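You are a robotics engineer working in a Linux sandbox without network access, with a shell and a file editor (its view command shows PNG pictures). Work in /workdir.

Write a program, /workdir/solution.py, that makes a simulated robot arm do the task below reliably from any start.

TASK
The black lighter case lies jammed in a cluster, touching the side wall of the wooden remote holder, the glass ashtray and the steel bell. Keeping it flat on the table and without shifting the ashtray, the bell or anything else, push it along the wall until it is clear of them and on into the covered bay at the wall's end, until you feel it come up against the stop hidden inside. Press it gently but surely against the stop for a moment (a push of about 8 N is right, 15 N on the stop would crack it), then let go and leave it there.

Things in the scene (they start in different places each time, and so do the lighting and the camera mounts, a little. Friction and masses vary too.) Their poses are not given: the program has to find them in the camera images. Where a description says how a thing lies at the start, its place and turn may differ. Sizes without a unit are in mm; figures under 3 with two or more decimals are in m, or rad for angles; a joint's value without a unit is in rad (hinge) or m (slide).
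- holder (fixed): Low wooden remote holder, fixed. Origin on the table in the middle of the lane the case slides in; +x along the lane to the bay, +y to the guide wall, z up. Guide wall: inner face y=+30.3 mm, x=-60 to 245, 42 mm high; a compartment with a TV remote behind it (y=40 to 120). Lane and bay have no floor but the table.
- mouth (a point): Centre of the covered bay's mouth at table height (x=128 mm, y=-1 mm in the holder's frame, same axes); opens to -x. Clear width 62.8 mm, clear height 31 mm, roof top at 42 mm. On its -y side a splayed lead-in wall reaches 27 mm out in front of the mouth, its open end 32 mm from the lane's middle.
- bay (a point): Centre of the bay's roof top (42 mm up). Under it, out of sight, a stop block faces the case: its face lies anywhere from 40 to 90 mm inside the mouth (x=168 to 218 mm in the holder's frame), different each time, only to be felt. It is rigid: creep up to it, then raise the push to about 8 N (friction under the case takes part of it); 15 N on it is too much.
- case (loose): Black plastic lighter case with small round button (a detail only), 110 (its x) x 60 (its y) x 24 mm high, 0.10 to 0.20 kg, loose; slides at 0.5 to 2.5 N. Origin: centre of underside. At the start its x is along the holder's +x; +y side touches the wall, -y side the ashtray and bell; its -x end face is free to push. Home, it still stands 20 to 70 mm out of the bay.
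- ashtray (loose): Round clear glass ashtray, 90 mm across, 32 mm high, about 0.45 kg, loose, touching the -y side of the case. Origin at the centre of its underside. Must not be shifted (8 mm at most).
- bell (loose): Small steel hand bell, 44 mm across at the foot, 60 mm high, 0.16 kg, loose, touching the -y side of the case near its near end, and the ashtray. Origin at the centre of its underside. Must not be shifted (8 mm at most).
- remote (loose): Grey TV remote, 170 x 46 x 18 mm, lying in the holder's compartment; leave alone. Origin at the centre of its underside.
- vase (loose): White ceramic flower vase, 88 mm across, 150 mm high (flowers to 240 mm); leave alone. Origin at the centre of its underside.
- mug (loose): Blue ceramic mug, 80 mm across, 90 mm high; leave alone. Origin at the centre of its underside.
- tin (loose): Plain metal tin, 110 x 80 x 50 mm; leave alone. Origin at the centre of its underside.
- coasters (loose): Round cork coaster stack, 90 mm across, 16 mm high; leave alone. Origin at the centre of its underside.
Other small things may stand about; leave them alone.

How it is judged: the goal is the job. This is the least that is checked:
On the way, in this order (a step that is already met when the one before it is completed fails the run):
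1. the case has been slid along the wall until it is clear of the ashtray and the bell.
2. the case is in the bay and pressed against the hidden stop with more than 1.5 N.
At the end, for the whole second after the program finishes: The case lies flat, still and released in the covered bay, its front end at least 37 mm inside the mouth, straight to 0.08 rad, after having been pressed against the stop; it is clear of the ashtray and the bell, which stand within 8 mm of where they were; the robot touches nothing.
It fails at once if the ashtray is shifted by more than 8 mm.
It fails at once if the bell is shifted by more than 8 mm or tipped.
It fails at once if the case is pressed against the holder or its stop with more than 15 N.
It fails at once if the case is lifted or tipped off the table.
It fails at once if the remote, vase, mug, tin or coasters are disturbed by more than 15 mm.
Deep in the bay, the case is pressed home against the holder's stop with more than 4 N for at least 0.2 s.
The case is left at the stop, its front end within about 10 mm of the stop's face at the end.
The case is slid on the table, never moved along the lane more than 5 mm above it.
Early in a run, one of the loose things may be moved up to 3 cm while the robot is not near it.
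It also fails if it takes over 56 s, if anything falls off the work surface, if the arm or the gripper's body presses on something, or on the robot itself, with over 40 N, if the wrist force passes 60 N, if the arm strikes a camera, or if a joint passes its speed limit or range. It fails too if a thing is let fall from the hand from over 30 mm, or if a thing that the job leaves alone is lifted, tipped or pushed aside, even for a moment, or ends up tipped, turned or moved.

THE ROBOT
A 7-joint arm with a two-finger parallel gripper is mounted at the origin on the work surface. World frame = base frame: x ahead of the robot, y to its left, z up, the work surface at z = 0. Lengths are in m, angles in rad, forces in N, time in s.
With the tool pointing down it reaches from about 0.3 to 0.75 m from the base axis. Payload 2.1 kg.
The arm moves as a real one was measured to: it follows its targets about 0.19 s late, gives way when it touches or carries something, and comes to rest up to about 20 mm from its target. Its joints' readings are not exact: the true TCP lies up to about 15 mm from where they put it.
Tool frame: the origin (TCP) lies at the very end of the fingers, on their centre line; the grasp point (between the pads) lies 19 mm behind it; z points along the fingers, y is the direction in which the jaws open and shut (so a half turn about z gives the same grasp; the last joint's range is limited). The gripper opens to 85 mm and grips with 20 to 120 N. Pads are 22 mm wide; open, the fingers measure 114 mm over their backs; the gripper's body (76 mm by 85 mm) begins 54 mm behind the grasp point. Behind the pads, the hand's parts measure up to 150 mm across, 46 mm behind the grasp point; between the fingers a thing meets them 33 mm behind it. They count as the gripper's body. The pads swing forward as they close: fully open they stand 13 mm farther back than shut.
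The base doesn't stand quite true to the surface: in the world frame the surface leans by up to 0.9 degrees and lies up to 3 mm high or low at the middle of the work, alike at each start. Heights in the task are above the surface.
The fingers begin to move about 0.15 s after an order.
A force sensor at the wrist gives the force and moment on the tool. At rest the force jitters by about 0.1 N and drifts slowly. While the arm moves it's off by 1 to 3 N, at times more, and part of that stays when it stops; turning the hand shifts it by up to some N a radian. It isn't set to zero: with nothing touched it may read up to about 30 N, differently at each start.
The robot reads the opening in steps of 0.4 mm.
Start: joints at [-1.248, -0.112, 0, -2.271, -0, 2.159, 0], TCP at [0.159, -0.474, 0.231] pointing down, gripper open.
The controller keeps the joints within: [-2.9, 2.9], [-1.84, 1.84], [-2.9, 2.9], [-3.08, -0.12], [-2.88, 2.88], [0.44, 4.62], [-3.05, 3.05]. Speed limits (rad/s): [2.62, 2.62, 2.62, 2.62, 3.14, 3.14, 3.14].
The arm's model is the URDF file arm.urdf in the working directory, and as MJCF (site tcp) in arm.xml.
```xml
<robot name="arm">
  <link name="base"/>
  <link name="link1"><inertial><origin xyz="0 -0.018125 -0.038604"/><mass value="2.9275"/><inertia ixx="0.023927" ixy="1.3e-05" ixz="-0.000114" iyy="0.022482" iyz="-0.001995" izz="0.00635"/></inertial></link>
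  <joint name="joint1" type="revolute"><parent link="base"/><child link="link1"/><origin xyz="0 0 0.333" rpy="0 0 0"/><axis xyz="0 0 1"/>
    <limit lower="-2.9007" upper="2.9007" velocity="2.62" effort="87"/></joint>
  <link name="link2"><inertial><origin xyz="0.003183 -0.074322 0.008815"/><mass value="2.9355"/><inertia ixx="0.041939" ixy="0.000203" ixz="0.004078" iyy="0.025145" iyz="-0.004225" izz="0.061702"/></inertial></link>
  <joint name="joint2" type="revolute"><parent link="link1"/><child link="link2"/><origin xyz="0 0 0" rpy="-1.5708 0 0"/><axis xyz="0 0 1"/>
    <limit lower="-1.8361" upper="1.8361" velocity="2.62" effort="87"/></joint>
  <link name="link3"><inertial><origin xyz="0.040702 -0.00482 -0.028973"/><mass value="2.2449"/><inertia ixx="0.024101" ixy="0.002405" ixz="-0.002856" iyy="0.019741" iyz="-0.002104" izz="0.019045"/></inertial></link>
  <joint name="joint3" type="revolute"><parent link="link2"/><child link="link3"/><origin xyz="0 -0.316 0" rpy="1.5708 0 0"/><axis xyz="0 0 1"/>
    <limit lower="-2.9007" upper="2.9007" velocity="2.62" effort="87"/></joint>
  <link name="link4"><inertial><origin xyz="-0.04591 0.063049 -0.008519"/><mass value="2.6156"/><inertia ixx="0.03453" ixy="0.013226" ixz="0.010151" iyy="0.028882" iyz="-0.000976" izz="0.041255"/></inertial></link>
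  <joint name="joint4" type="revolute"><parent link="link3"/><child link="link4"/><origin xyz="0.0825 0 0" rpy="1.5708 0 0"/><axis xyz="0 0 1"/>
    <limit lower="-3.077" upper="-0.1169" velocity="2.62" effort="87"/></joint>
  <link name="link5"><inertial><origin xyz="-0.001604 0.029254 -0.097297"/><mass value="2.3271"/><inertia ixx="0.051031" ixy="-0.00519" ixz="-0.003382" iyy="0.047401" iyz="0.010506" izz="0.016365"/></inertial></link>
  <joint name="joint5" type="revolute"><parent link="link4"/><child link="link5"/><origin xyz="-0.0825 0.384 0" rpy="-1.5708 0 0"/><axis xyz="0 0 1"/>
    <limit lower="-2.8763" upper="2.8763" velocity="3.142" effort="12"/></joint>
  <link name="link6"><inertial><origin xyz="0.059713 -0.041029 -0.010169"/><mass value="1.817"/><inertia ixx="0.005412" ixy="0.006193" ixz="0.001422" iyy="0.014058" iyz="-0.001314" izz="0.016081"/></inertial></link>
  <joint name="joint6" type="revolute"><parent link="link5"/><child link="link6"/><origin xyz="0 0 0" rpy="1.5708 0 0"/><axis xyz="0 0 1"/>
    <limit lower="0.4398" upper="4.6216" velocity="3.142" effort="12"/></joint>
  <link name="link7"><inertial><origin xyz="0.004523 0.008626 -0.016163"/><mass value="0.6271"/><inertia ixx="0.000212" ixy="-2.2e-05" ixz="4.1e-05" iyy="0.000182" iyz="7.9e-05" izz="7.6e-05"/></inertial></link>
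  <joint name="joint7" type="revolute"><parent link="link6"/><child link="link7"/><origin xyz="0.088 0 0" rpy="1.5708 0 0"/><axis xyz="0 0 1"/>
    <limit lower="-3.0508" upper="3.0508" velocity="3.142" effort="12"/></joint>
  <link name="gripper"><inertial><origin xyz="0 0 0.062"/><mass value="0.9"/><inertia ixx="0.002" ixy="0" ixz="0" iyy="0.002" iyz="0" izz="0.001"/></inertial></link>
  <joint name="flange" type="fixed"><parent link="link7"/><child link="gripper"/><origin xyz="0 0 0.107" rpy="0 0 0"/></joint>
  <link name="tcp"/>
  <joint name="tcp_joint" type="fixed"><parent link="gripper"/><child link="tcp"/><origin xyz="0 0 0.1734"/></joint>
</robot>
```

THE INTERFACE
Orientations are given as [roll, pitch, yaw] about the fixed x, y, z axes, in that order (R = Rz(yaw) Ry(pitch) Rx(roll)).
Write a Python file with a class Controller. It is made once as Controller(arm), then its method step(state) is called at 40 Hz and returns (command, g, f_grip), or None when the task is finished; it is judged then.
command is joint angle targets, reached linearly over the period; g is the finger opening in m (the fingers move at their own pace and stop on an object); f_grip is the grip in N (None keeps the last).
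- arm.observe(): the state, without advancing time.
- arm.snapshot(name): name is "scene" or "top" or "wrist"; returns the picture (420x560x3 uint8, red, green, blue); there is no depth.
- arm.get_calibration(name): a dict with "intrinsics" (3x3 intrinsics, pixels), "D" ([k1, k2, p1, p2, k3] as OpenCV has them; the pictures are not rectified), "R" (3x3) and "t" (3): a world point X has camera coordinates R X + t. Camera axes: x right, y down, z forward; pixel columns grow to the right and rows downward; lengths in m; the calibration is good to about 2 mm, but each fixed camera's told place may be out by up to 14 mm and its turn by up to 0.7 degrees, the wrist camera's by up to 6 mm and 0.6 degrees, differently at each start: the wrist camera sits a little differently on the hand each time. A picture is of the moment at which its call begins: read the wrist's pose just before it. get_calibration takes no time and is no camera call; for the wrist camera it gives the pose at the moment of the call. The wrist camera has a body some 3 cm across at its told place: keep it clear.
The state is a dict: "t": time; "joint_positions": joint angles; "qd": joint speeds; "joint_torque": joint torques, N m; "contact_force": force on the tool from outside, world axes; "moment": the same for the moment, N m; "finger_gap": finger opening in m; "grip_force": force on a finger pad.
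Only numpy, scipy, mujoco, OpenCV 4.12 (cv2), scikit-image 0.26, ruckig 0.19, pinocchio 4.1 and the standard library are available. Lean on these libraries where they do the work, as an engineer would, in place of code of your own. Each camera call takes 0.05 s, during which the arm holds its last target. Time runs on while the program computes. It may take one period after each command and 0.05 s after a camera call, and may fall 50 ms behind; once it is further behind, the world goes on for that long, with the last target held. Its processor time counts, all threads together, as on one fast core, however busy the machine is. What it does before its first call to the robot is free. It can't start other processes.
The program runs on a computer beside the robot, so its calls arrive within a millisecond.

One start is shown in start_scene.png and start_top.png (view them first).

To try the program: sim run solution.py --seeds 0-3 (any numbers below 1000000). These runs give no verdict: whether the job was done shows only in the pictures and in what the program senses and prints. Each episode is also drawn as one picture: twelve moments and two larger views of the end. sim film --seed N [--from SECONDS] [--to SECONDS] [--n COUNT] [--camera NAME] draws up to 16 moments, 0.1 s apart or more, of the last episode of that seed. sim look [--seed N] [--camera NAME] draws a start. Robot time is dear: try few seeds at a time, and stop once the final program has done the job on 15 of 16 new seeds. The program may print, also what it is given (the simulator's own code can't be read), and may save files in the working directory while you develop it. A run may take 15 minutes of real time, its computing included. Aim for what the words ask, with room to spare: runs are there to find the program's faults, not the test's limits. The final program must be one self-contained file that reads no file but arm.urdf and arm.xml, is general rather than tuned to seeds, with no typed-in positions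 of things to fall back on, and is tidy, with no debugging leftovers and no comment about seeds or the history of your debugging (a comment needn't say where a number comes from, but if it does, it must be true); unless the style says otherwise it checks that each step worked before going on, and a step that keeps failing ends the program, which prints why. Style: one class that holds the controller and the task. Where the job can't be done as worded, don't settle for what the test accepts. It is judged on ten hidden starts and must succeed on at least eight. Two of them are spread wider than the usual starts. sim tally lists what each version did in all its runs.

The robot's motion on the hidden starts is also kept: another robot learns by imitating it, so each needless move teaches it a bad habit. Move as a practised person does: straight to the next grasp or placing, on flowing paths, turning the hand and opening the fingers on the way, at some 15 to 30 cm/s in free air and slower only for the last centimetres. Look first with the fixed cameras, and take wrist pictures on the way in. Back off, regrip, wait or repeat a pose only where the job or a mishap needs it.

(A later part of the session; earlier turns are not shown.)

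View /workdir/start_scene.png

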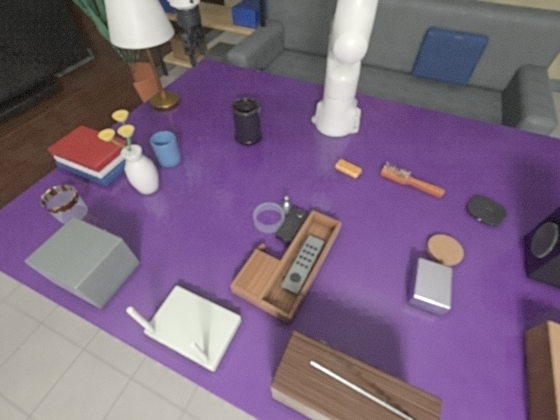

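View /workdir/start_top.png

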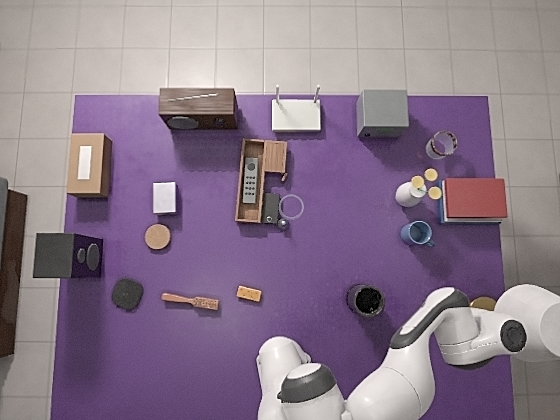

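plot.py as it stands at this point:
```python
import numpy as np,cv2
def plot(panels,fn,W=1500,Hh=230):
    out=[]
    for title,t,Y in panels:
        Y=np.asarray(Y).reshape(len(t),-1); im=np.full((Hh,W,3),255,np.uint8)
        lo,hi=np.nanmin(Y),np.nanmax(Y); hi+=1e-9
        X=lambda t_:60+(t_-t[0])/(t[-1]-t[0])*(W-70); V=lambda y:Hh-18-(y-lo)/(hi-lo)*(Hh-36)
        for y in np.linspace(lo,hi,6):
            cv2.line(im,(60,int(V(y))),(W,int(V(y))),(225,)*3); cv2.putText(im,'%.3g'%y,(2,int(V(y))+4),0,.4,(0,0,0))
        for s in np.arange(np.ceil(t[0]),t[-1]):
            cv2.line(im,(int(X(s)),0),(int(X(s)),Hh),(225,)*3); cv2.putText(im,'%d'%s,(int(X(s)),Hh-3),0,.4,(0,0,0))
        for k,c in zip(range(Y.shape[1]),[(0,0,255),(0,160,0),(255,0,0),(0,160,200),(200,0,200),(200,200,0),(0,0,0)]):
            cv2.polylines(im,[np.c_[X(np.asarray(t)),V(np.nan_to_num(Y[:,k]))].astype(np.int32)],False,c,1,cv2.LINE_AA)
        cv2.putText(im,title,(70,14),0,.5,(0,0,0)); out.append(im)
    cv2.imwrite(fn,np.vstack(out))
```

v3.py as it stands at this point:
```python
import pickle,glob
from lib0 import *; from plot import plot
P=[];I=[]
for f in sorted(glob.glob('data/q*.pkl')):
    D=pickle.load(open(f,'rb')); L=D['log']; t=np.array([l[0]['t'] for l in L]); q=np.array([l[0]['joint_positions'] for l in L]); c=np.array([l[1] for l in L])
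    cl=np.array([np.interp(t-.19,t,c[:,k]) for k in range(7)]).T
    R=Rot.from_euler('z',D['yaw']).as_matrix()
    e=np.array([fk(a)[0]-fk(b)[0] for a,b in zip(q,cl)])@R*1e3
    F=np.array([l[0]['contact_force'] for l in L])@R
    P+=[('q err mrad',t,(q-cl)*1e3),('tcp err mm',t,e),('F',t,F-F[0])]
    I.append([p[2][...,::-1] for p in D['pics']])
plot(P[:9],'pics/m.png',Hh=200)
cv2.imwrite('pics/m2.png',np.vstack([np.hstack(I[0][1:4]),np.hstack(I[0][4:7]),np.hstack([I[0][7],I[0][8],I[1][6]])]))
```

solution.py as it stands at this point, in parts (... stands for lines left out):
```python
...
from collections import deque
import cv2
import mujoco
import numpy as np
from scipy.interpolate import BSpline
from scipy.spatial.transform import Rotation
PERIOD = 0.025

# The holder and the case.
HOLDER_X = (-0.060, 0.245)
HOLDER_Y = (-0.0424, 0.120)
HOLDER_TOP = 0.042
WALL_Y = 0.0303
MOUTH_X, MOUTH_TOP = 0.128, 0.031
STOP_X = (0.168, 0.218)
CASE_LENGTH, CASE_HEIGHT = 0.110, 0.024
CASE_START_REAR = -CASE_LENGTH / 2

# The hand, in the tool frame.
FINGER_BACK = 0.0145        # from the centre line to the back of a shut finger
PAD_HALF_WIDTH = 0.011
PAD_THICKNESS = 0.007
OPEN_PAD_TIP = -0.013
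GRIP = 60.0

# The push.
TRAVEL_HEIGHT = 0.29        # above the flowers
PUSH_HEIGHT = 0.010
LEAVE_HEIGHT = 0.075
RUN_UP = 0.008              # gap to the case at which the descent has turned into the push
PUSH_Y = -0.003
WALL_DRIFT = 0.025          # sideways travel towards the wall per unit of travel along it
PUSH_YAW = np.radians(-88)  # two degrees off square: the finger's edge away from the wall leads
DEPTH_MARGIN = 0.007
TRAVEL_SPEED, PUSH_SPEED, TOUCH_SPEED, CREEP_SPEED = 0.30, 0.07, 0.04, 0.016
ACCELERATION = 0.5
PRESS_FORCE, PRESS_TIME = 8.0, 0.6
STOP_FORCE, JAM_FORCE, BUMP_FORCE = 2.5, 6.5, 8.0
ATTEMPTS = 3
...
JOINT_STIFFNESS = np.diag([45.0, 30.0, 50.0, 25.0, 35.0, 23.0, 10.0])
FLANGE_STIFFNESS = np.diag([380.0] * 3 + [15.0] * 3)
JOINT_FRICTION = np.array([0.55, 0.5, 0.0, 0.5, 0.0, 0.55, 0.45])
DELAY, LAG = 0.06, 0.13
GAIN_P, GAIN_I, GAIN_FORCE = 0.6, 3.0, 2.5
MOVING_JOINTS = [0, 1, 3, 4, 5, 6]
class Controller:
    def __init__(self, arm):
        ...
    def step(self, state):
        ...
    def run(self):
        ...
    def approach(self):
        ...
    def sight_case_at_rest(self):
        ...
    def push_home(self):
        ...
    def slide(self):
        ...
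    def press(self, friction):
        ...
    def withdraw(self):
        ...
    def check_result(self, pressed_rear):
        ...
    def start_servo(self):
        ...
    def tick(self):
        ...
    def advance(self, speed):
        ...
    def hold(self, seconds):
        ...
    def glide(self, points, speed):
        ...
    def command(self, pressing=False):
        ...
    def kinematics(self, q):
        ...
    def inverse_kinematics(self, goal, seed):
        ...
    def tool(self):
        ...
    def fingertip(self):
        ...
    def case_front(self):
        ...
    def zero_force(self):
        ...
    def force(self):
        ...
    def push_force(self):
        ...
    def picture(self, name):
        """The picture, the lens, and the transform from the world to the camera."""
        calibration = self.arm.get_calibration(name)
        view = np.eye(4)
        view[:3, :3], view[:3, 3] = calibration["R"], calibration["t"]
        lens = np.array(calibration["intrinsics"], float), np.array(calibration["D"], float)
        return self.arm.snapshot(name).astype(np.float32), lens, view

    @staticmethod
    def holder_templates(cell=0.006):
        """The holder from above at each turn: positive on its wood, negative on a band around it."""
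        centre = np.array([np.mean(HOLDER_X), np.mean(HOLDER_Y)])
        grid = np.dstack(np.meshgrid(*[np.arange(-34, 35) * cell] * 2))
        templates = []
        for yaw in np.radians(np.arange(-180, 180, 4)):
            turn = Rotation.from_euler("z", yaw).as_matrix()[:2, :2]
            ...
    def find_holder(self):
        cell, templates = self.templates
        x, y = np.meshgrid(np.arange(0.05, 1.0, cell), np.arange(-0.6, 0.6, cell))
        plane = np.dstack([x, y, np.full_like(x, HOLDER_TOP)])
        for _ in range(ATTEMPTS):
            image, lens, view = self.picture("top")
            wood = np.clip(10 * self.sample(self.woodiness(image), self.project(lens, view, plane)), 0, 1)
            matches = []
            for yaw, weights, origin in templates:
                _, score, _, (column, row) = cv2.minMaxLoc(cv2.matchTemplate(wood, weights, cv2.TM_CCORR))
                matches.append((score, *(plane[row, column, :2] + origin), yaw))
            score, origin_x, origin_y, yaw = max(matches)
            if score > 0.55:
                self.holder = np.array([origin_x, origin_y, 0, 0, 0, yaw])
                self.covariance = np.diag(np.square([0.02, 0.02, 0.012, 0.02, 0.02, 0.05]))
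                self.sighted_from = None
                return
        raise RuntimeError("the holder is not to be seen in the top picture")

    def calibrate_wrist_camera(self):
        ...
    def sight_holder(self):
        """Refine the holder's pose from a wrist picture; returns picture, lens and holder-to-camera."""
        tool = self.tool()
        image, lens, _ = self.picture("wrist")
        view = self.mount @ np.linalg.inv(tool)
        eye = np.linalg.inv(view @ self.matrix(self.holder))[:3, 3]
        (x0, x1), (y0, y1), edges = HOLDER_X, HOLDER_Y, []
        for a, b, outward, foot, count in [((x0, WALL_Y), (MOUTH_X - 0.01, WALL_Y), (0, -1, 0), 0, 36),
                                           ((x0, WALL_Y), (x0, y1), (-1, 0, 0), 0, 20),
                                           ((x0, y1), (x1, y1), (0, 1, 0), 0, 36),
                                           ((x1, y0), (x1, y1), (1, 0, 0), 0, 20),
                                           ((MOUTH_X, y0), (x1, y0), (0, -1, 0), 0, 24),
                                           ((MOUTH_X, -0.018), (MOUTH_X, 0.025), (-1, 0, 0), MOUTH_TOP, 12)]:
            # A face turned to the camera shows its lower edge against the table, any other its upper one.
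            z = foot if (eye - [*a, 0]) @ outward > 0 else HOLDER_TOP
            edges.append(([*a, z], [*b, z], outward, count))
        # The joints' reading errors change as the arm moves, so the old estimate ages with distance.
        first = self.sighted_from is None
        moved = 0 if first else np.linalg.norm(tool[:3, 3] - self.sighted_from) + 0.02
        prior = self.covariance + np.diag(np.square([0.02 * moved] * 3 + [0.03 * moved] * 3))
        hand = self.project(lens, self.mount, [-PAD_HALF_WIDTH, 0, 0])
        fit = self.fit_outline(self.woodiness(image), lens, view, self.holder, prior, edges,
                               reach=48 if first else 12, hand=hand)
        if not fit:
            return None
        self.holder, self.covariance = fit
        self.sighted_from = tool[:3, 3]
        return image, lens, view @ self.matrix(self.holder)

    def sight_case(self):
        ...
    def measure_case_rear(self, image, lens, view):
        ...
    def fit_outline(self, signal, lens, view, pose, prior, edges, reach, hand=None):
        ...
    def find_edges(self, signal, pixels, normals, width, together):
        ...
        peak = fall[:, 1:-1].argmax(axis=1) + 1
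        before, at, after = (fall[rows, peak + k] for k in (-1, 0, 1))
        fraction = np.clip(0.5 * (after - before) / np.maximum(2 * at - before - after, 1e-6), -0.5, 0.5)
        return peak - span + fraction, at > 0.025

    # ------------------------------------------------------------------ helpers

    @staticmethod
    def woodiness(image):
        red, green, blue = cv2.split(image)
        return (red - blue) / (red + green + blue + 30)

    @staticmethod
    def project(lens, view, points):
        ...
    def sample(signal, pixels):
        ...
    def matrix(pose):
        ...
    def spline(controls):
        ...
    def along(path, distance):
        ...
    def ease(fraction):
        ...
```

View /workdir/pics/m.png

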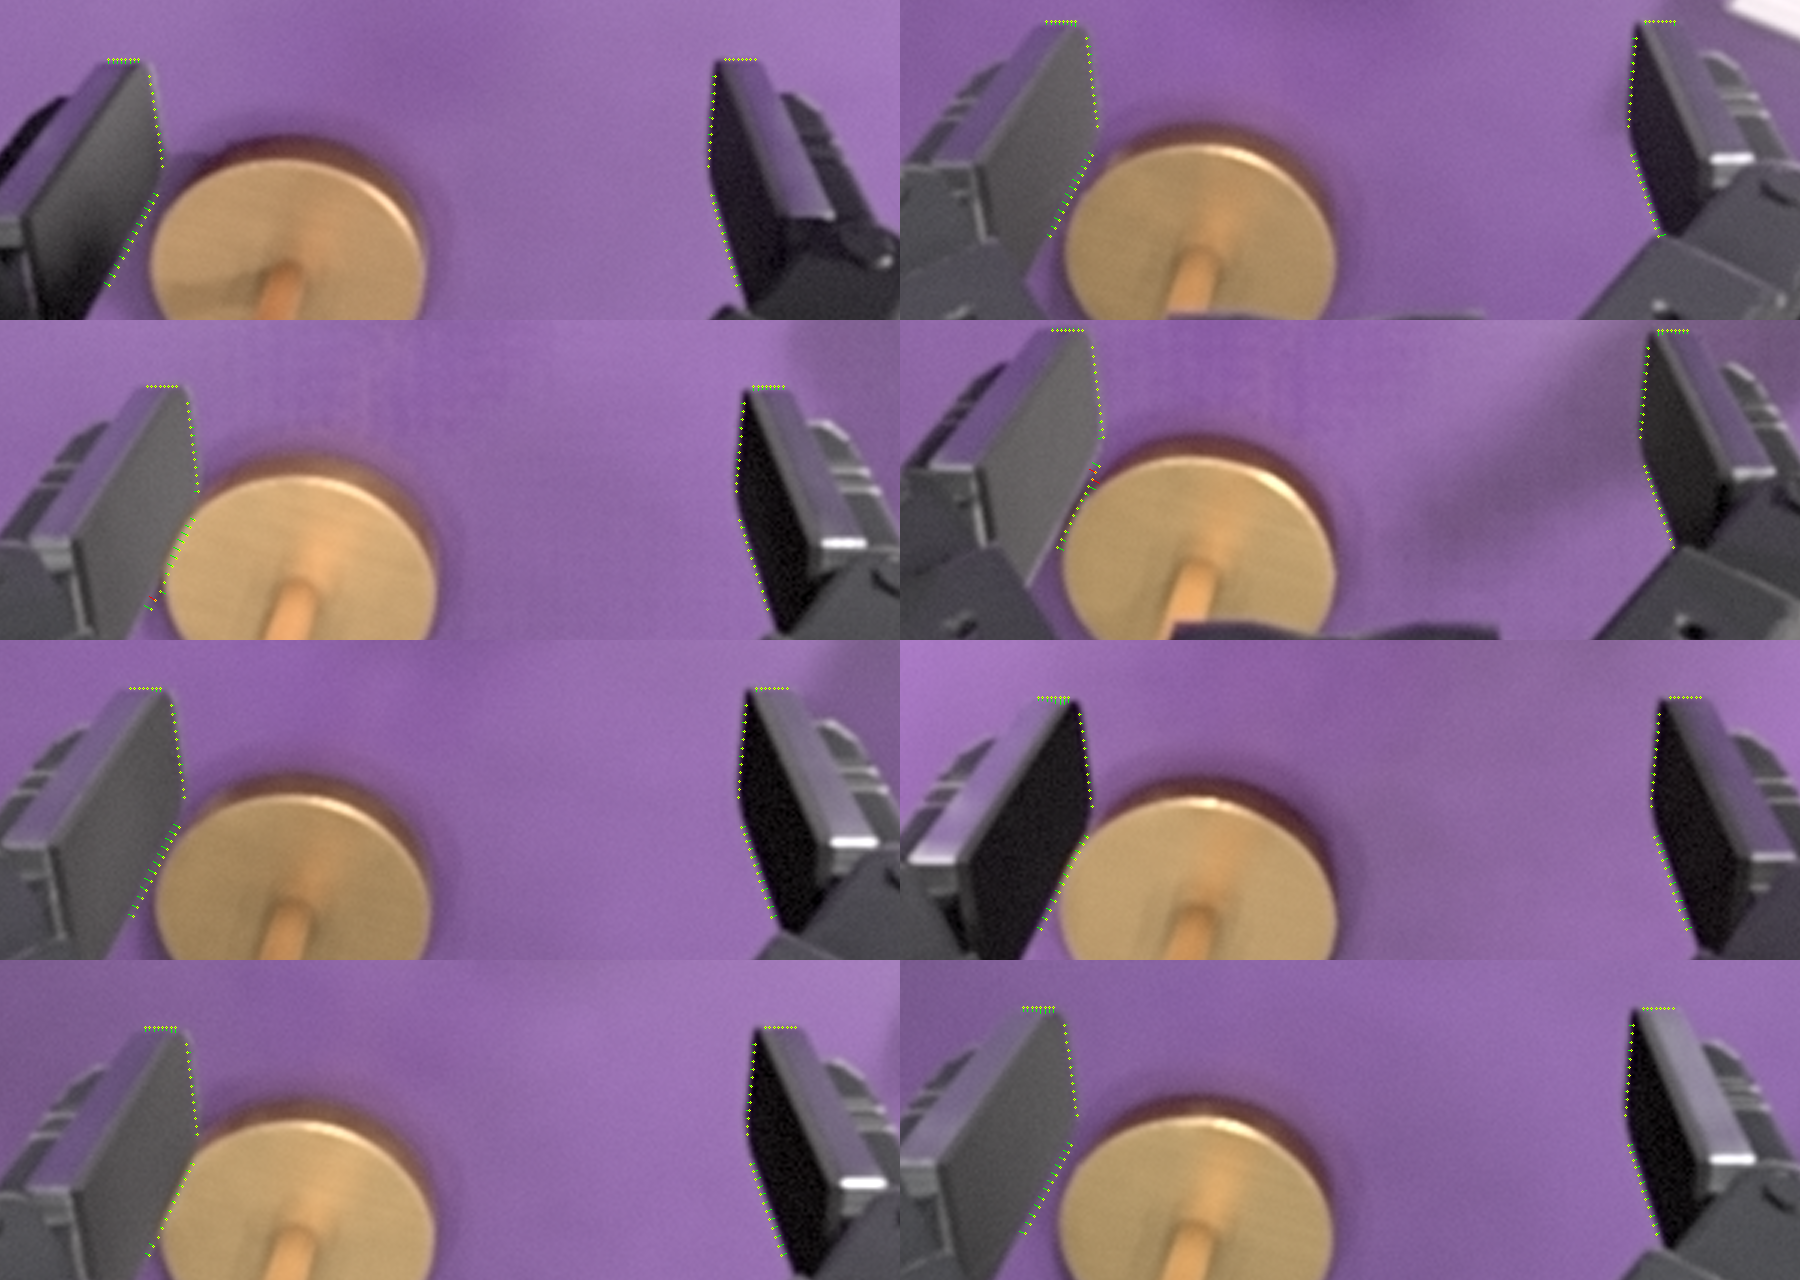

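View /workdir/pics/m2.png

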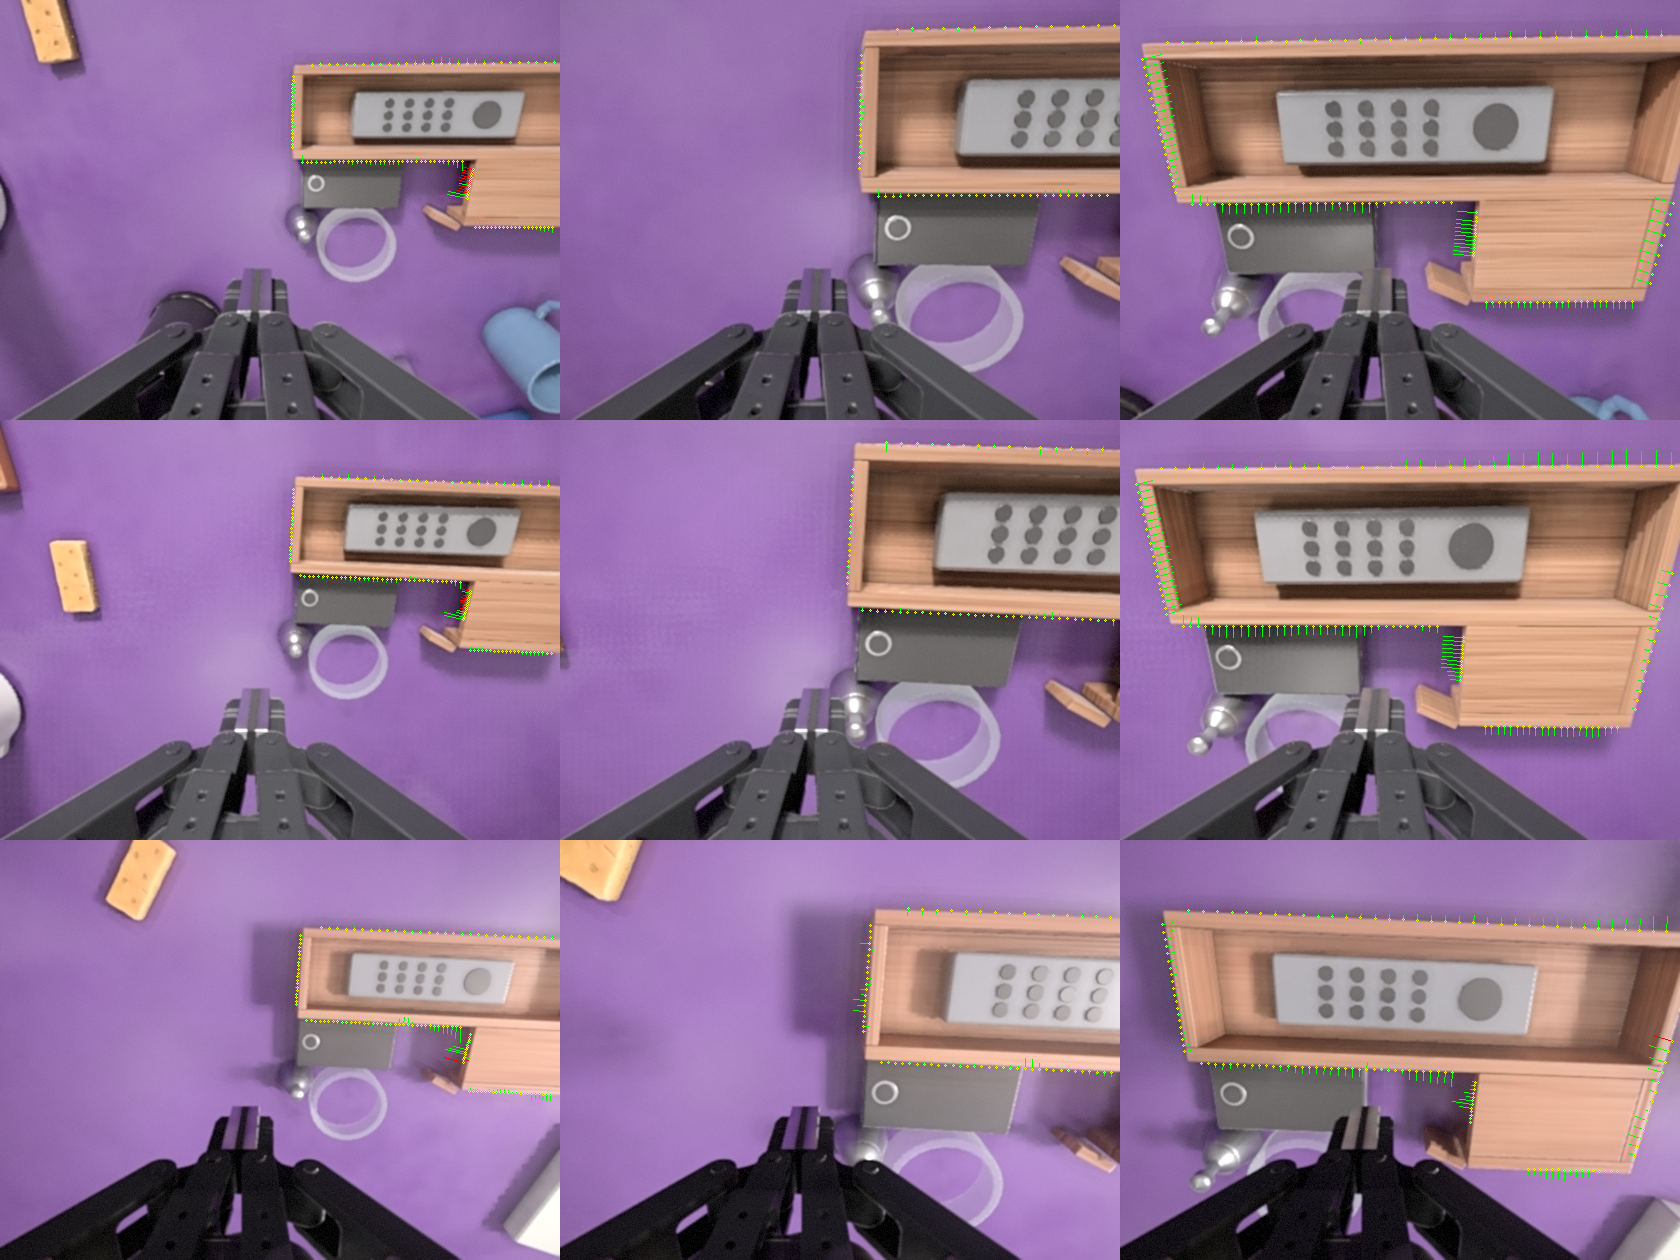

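```bash
cd /workdir; cat > bundle.py <<'E'
import pickle,glob,numpy as np,cv2
import solution as S
from scipy.optimize import least_squares
np.set_printoptions(precision=2,suppress=True,linewidth=170)
class A:
    def get_calibration(s,n): return s.c
    def snapshot(s,n): return s.im
a=A(); C=S.Controller(a)
def edges(g,eye):
    y1,y0,xm,x1=g[:4]; x0=-.06;W=.0303;E=[]
    for p,q,o,foot,n in [((x0,W),(.118,W),(0,-1,0),0,30),((x0,W),(x0,y1),(-1,0,0),0,20),((x0,y1),(x1,y1),(0,1,0),0,30),((x1,y0),(x1,y1),(1,0,0),0,20),((.128,y0),(x1,y0),(0,-1,0),0,20),((xm,-.018),(xm,.025),(-1,0,0),.031,12)]:
        z=foot if (eye-[*p,0])@o>0 else .042
        E.append((np.linspace([*p,z],[*q,z],n+4)[2:-2],np.array(o)))
    return np.vstack([e[0] for e in E]),np.vstack([[e[1]]*len(e[0]) for e in E]),np.concatenate([[i]*len(e[0]) for i,e in enumerate(E)])
g0=np.array([.12,-.0424,.128,.245,0])
for mode in ('norm','lin'):
  obs=[]
  for f in sorted(glob.glob('data/q*.pkl')):
    D=pickle.load(open(f,'rb')); C.state,a.c,a.im=D['pics'][0]; C.calibrate_wrist_camera(); a.c,a.im=D['top']; C.find_holder()
    for st,a.c,a.im in [D['pics'][k] for k in(3,4,6,7,8)]:
        C.state=st; C.sight_holder(); V=C.mount@np.linalg.inv(C.tool())@C.matrix(C.holder); lens=(a.c['intrinsics'],a.c['D']); eye=np.linalg.inv(V)[:3,3]
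        X,o,id_=edges(g0,eye); px=C.project(lens,V,X); t=C.project(lens,V,X+1e-3*np.cross(o,[0,0,1]))-px; n=t@[[0,1],[-1,0]]; n*=(np.sign(np.sum(n*(C.project(lens,V,X+1e-3*o)-px),1))/np.linalg.norm(n,axis=1))[:,None]
        im=a.im.astype(np.float32); sig=C.woodiness(im) if mode=='norm' else (im[...,0]-im[...,2])/400
        s,fd=C.find_edges(cv2.GaussianBlur(sig,(0,0),.8),px,n,8,False); fd&=np.all((px>8)&(px<[552,412]),1)
        obs.append((V,eye,lens,px+n*s[:,None],n,fd,id_))
  def res(p,parts=False):
    R=[];P=[]
    for i,(V,eye,lens,u,n,fd,id_) in enumerate(obs):
        d=p[5+6*i:11+6*i]; r=np.sum(n*(u-C.project(lens,V@C.matrix(d),edges(p,eye)[0])),1)-p[4]
        R+=[r[fd],d[3:]/.02]; P.append([np.mean(r[fd&(id_==k)]) if (fd&(id_==k)).any() else np.nan for k in range(6)]+[np.std(r[fd])]+list(d*1e3))
    return np.array(P) if parts else np.concatenate(R)
  r=least_squares(res,np.r_[g0,np.zeros(6*len(obs))],loss='soft_l1',f_scale=.4,x_scale='jac',max_nfev=25)
  print(mode,r.x[:4]*1e3,r.x[4]); print(res(r.x,True))
E
python bundle.py
```

```text
norm [112.26 -36.37 111.05 217.29] 1.4579591752851329
[[  0.07  -0.14   0.13    nan   0.1    0.33   0.33   0.2    5.    17.84  14.43 -22.11  -3.01]
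 [  0.09  -0.13   0.16    nan   0.1    0.38   0.32   0.57   5.5   18.12   5.73 -19.95  -2.71]
 [ -0.02   0.     0.      nan    nan    nan   0.28   0.36   4.84  12.86  -1.43  -6.69   1.6 ]
 [  0.02  -0.05   0.09    nan  -0.03  -0.01   0.46   6.86   4.56  13.39 -13.11  -4.76   0.36]
 [  0.07  -0.03   0.06   0.14  -0.11   0.26   0.43  10.82   4.52  13.93 -14.12  -3.08   0.88]
 [ -0.02  -0.12   0.1     nan   0.12   0.27   0.28   0.19   4.07  18.81   7.77 -22.72  -1.95]
 [ -0.02  -0.09   0.1     nan   0.11   0.2    0.26   0.64   4.77  19.27  -2.57 -16.32  -1.74]
 [ -0.01  -0.    -0.02    nan    nan    nan   0.23   0.82   4.67  12.89  -0.1   -6.68   2.1 ]
 [ -0.2   -0.    -0.2     nan   0.03  -0.09   0.52   7.89   4.61  13.83 -11.62  -6.36   2.1 ]
 [ -0.13  -0.05   0.03  -0.03   0.03  -0.1    0.44  13.03   4.89  14.12  -2.99  -9.69   2.9 ]
 [ -0.05   0.17  -0.12    nan  -0.2   -1.99   0.8   -0.37   4.48  21.73 -28.44  -2.89  -0.03]
 [ -0.18   0.27  -0.28    nan  -0.23  -2.21   0.9    0.44   5.69  21.34 -15.87  -9.89   1.1 ]
 [ -0.05   0.1   -0.      nan    nan    nan   0.42   0.13   5.92  12.59  -0.07 -10.44   2.57]
 [ -0.11   0.03  -0.04    nan  -0.04  -5.     0.84   6.45   5.64  13.14 -13.89  -5.78   1.8 ]
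 [ -0.55   0.24  -0.24  -0.09   0.12  -1.99   0.78  11.37   6.1   15.58  -7.31   0.39   0.87]]
lin [119.07 -42.19 126.46 241.58] 0.03269948962889988
[[  0.06  -0.11   0.11    nan   0.08   0.21   0.15   0.52   1.6   -7.27  10.14 -23.96  -5.92]
 [  0.07  -0.11   0.11    nan   0.08   0.23   0.15   0.5    1.25  -6.66   3.04 -22.34  -5.12]
 [ -0.    -0.01   0.      nan    nan    nan   0.13   0.54   0.85  -2.14  -0.65 -13.59  -1.34]
 [  0.13  -0.08   0.11    nan  -0.01   0.2    0.2   -0.81   0.65  -1.86  -7.82  -9.52  -1.58]
 [  0.21  -0.09   0.1    0.12  -0.1    0.27   0.21  -0.38   0.48  -0.9  -11.08  -6.44  -0.42]
 [  0.03  -0.09   0.08    nan   0.09   0.18   0.15   1.07   1.65  -7.54   6.16 -34.21  -3.37]
 [  0.02  -0.06   0.06    nan   0.06   0.11   0.12   0.81   1.08  -6.72  -1.6  -29.96  -2.51]
 [  0.     0.     0.      nan    nan    nan   0.08   0.55   0.96  -2.3    0.08 -21.5    1.03]
 [  0.01  -0.03  -0.01    nan   0.03   0.06   0.25  -0.63   0.59  -1.82  -7.58 -12.72   1.13]
 [  0.    -0.01   0.     0.03  -0.02   0.04   0.14   1.18   0.75  -0.86  -1.87 -13.1    1.97]
 [ -0.08   0.21  -0.14    nan  -0.11  -1.69   0.86   2.84   0.19  -3.21 -13.99 -23.33   0.06]
 [ -0.1    0.1   -0.11    nan  -0.03  -1.66   0.79   2.35   0.54  -4.21  -1.47 -29.83   0.25]
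 [ -0.     0.03   0.      nan    nan    nan   0.26   2.09   0.65  -1.65   0.41 -20.02   3.42]
 [ -0.24   0.21  -0.24    nan  -0.06  -5.91   1.92   0.42  -0.24  -0.8  -19.47  -9.26   2.85]
 [ -0.23   0.11  -0.13  -0.12   0.07  -1.32   0.54   1.07   0.04   0.84 -16.8   -5.94   1.28]]
```

```bash
cd /workdir; python - <<'E'
s=open('solution.py').read()
a=s.index("        for a, b, outward, foot, count in"); b=s.index("            edges.append(([*a, z]")
s=s[:a]+'''        for a, b, outward, count in [((x0, WALL_Y), (MOUTH_X - 0.01, WALL_Y), (0, -1, 0), 36),
                                     ((x0, WALL_Y), (x0, y1), (-1, 0, 0), 20),
                                     ((x0, y1), (x1, y1), (0, 1, 0), 36),
                                     ((x1, y0), (x1, y1), (1, 0, 0), 20),
                                     ((MOUTH_X, y0), (x1, y0), (0, -1, 0), 24)]:
            # A face turned to the camera shows its lower edge against the table, any other its upper one.
            z = 0 if (eye - [*a, 0]) @ outward > 0 else HOLDER_TOP
'''+s[b:]
s=s.replace("MOUTH_X, MOUTH_TOP = 0.128, 0.031","MOUTH_X = 0.128")
s=s.replace("fit = self.fit_outline(self.woodiness(image), lens, view, self.holder, prior, edges,","fit = self.fit_outline((image[..., 0] - image[..., 2]) / 300, lens, view, self.holder, prior, edges,")
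s=s.replace('''            wood = np.clip(10 * self.sample(self.woodiness(image), self.project(lens, view, plane)), 0, 1)
''','''            red, green, blue = cv2.split(self.sample(image, self.project(lens, view, plane)))
            wood = np.clip(10 * (red - blue) / (red + green + blue + 30), 0, 1)
''')
a=s.index("    @staticmethod\n    def woodiness"); b=s.index("    @staticmethod\n    def project")
s=s[:a]+s[b:]
s=s.replace("PAD_HALF_WIDTH = 0.011","PAD_HALF_WIDTH = 0.010     # as its rounded outline shows it")
open('solution.py','w').write(s)
E
python off.py; sed -i 's/PAD_HALF_WIDTH = 0.010 /PAD_HALF_WIDTH = 0.0095 /' solution.py; python off.py | head -9; sed -i 's/PAD_HALF_WIDTH = 0.0095 /PAD_HALF_WIDTH = 0.010 /' solution.py; python off.py >/dev/null
```

View /workdir/pics/m.png

```text
data/p0_43308.pkl [ 2.9  2.9 -1.4] 0.34 1.0 0.014850240000000126
data/p1_1762.pkl [ 5.3 -1.9  0.4] 0.62 0.9375 0.011668966000000003
data/p2_12356.pkl [-0.  -1.2 -3. ] 0.33 1.0 0.011817281999999985
data/p3_12789.pkl [ 3.7 -3.  -2.6] 0.54 0.984375 0.012006587999999985
data/p4_24064.pkl [-0.4 -1.1  4.2] 0.41 1.0 0.024391563000000005
data/p5_19730.pkl [-3.4 -2.4  2.9] 0.99 0.796875 0.031372434999999976
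data/p6_8447.pkl [ 0.7 -2.9 -4.5] 0.5 0.9375 0.03286581399999999
data/p7_12083.pkl [ 0.9  0.4 -1.6] 0.4 0.984375 0.0293694040000001
[ 471.8 -148.8    0.     0.     0.  -349.1] 0.04734760199999988
  [ 468.9 -153.3    3.7   -4.4  -10.1 -326.3] tip [-85.9  -9.7 242.2] rear -47.2 rms 0.10 ok 1.00 t 0.012
  [ 469.1 -153.     3.6   -5.4  -12.5 -326. ] tip [-82.5   0.8 236.1] rear -47.5 rms 0.10 ok 1.00 t 0.008
  [ 469.4 -152.2    3.3   -5.   -13.8 -325.5] tip [-80.4   0.2 213.1] rear -47.5 rms 0.09 ok 1.00 t 0.008
  [ 470.8 -149.     1.4   -7.2  -14.5 -323.1] tip [-84.   -2.8  96. ] rear -47.0 rms 0.15 ok 1.00 t 0.008
  [ 470.1 -152.2    1.8  -12.6  -18.7 -322.7] tip [23.7  0.8 95.1] rear -47.0 rms 0.15 ok 1.00 t 0.008
  [ 469.5 -153.5    1.6  -16.4  -18.5 -322.9] tip [67.   1.3 92.7] rear -47.0 rms 0.24 ok 1.00 t 0.008
[ 532.4   24.2    0.     0.     0.  -279.3] 0.04225720799999966
  [ 533.    17.2    6.2  -10.4  -20.  -280.9] tip [-85.5 -25.4 236.4] rear -50.2 rms 0.17 ok 1.00 t 0.015
  [ 532.8   17.2    6.   -13.1  -24.  -280.3] tip [-77.5  -9.2 231.3] rear -50.4 rms 0.11 ok 1.00 t 0.008
  [ 532.3   17.8    5.2  -13.8  -25.9 -279.8] tip [-71.8  -7.6 211.9] rear -50.2 rms 0.19 ok 1.00 t 0.008
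  [ 530.6   21.     3.5  -15.3  -27.4 -277. ] tip [-73.1  -9.   94. ] rear -49.9 rms 0.13 ok 1.00 t 0.008
  [ 531.2   18.1    2.4  -19.3  -32.1 -276.6] tip [31.2  0.5 93.6] rear -50.0 rms 0.28 ok 0.99 t 0.008
  [ 530.5   17.1    1.3  -21.5  -33.9 -276.8] tip [75.1  2.6 91.6] rear -50.0 rms 0.22 ok 1.00 t 0.009
[486.3  51.9   0.    0.    0.  349.1] 0.0430660650000001
  [504.   29.    2.6  -2.7 -13.4 324.5] tip [-108.3    8.9  239.5] rear -58.1 rms 0.17 ok 1.00 t 0.012
  [503.6  28.8   2.6  -3.6 -16.5 325.1] tip [-94.2  18.4 234.6] rear -57.5 rms 0.13 ok 1.00 t 0.008
  [503.1  29.2   2.3  -4.1 -18.2 325.8] tip [-88.5  16.3 215.1] rear -57.8 rms 0.13 ok 1.00 t 0.008
  [503.5  33.2   0.8  -6.1 -18.9 327.9] tip [-93.2  14.2  97.2] rear -58.0 rms 0.26 ok 1.00 t 0.008
  [503.   29.8   1.4 -13.  -24.7 329.1] tip [16.8 19.2 96. ] rear -57.5 rms 0.17 ok 1.00 t 0.009
  [503.3  28.3   1.2 -20.7 -25.4 329.4] tip [60.  20.6 93.8] rear -57.0 rms 0.18 ok 1.00 t 0.008
data/p0_43308.pkl [ 3.1  2.9 -1. ] 0.39 1.0 0.010908624999999894
data/p1_1762.pkl [ 5.3 -1.9  0.7] 0.64 0.921875 0.009990120999999963
data/p2_12356.pkl [-0.  -1.2 -2.6] 0.24 1.0 0.007697419999999955
data/p3_12789.pkl [ 3.7 -3.  -2.1] 0.64 0.953125 0.006308331000000056
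data/p4_24064.pkl [-0.3 -1.1  4.7] 0.33 1.0 0.0064050739999999
data/p5_19730.pkl [-3.7 -2.3  3. ] 0.59 0.921875 0.013391083999999998
data/p6_8447.pkl [ 0.9 -2.9 -4.2] 0.44 1.0 0.015100149000000007
data/p7_12083.pkl [ 1.   0.4 -1.2] 0.36 0.984375 0.013294322999999997
[ 471.8 -148.8    0.     0.     0.  -349.1] 0.07738724600000002
```

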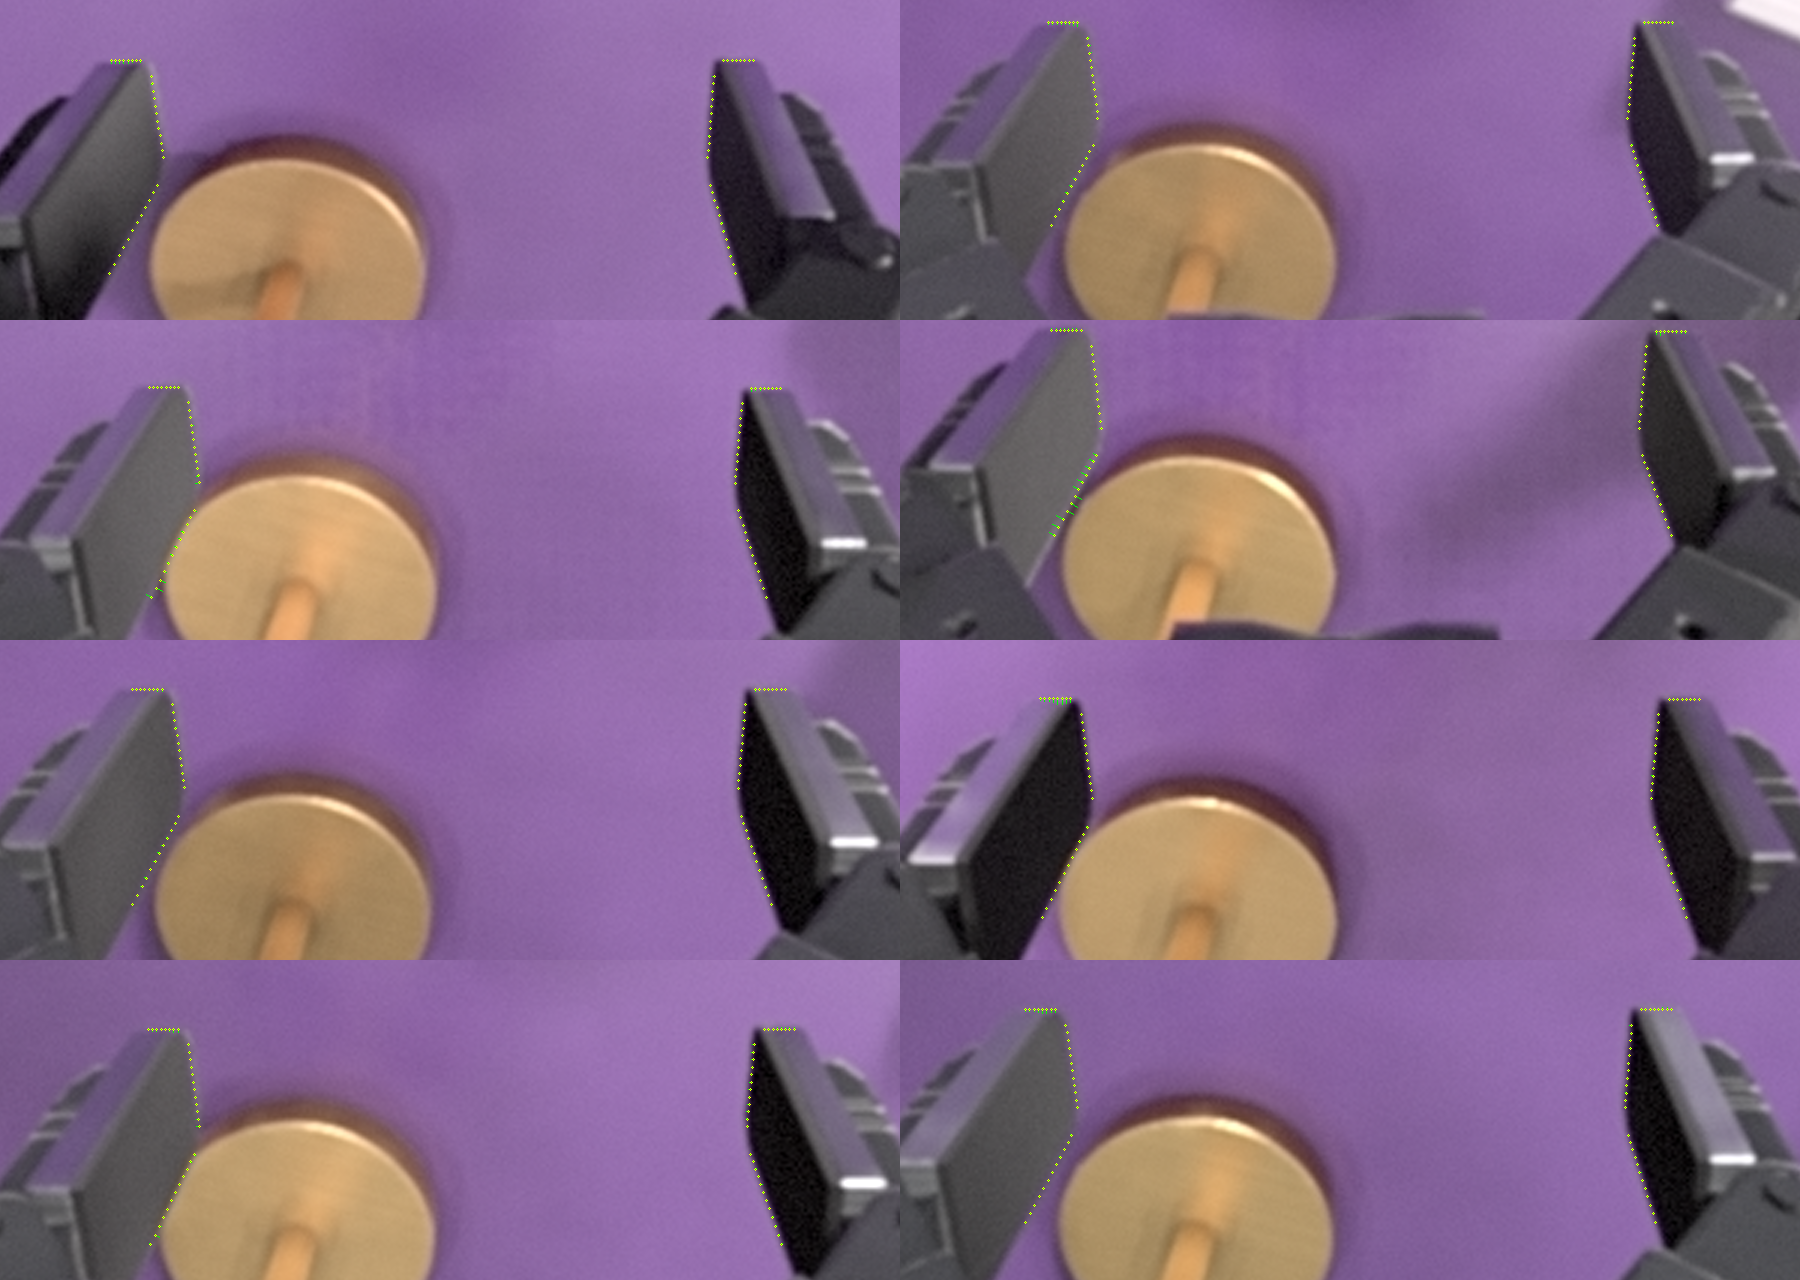

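```bash
cd /workdir; cat > sur.py <<'E'
import numpy as np,mujoco,sys
import solution as S
from plot import plot
def go(H,stop,fr,fn=None):
    m=mujoco.MjModel.from_xml_path('arm.xml'); m.opt.timestep=.001; m.opt.gravity[:]=0; m.dof_frictionloss[:]=[.6,.8,.5,.7,.3,.6,.45]; m.dof_solimp[:,:2]=.99; m.dof_damping[:]=.2
    d=mujoco.MjData(m); q0=np.array([-1.248,-.112,0,-2.271,0,2.159,0]); d.qpos[:]=q0; mujoco.mj_forward(m,d)
    T=S.Controller.matrix(H); rear=[-.05]; extra=[0]
    class C(S.Controller):
        def calibrate_wrist_camera(s): pass
        def find_holder(s): s.holder=H+[.015,-.02,0,0,0,.03]
        def sight_holder(s): s.holder=H.copy(); extra[0]=2; return (1,)
        def measure_case_rear(s,*a): return rear[0]
    c=C(None); ts=[-1];cs=[q0]; F=np.zeros(3); L=[]
    while d.time<40:
        o=c.step(dict(t=d.time,joint_positions=d.qpos.copy(),contact_force=F+np.random.randn(3)*.3))
        if o is None: break
        n=extra[0];extra[0]=0; ts+=[d.time+.025*n+1e-6,d.time+.025*(n+1)]; cs+=[cs[-1],o[0]]
        for i in range(25*(n+1)):
            cc=np.array([np.interp(d.time-.06,ts[-14:],x) for x in np.array(cs[-14:]).T])
            J=np.zeros((6,7)); mujoco.mj_jacBody(m,d,J[:3],J[3:],m.body('gripper').id); Jt=np.zeros((3,7)); mujoco.mj_jacSite(m,d,Jt,None,0)
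            K=np.diag([40,30,50,25,35,25,10.])+J.T@np.diag([400]*3+[15]*3)@J; D=np.diag([6,6,6,5.5,3,2.2,1.1])+J.T@np.diag([37]*3+[2]*3)@J
            p=T[:3,:3].T@(d.site_xpos[0]-T[:3,3]); f=max(0,(p[0]+.0145-rear[0])*1e4) if p[2]<.024 else 0
            if f>fr: rear[0]=min(rear[0]+(f-fr)/1e4,stop-.11); f=max(0,(p[0]+.0145-rear[0])*1e4)
            F=-f*T[:3,0]; d.qfrc_applied[:]=K@(cc-d.qpos)-D@d.qvel+Jt.T@F+[0,1.2,0,-.5,0,0,0]; mujoco.mj_step(m,d)
        L.append([d.time,*p,f,np.linalg.norm(Jt@d.qvel),*(c.expected-d.qpos),*d.qvel])
    L=np.array(L); k=(L[:,3]<.03); print('T %.1f peak %.1f'%(d.time,L[:,4].max()),'y',L[k,2].min(),L[k,2].max(),'zmin',L[:,3].min())
    if fn: plot([('xyz',L[:,0],L[:,1:4]),('y z',L[:,0],np.clip(L[:,2:4]*1e3,-10,25)),('f',L[:,0],L[:,4]),('v',L[:,0],L[:,5]),('e',L[:,0],L[:,6:13]),('qd',L[:,0],L[:,13:])],fn)
go(np.array([.5,.03,0,0,0,.33]),.2,1.5,'pics/m.png'); go(np.array([.45,-.15,0,0,0,-.4]),.168,2.5); go(np.array([.55,.15,0,0,0,-.5]),.218,.5)
E
python sur.py
```

View /workdir/pics/m.png

```text
Done: the case was pressed home and lies 72 mm inside the mouth.
T 10.7 peak 9.6 y -0.004029020248244515 0.0012841513218872186 zmin 0.007995473997646996
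Done: the case was pressed home and lies 40 mm inside the mouth.
T 8.3 peak 10.3 y -0.004048703291626815 0.0003795437342950132 zmin 0.007820072219434898
Done: the case was pressed home and lies 90 mm inside the mouth.
T 12.5 peak 8.8 y -0.005404084871329275 0.004580177092271802 zmin 0.008491248066480493
```

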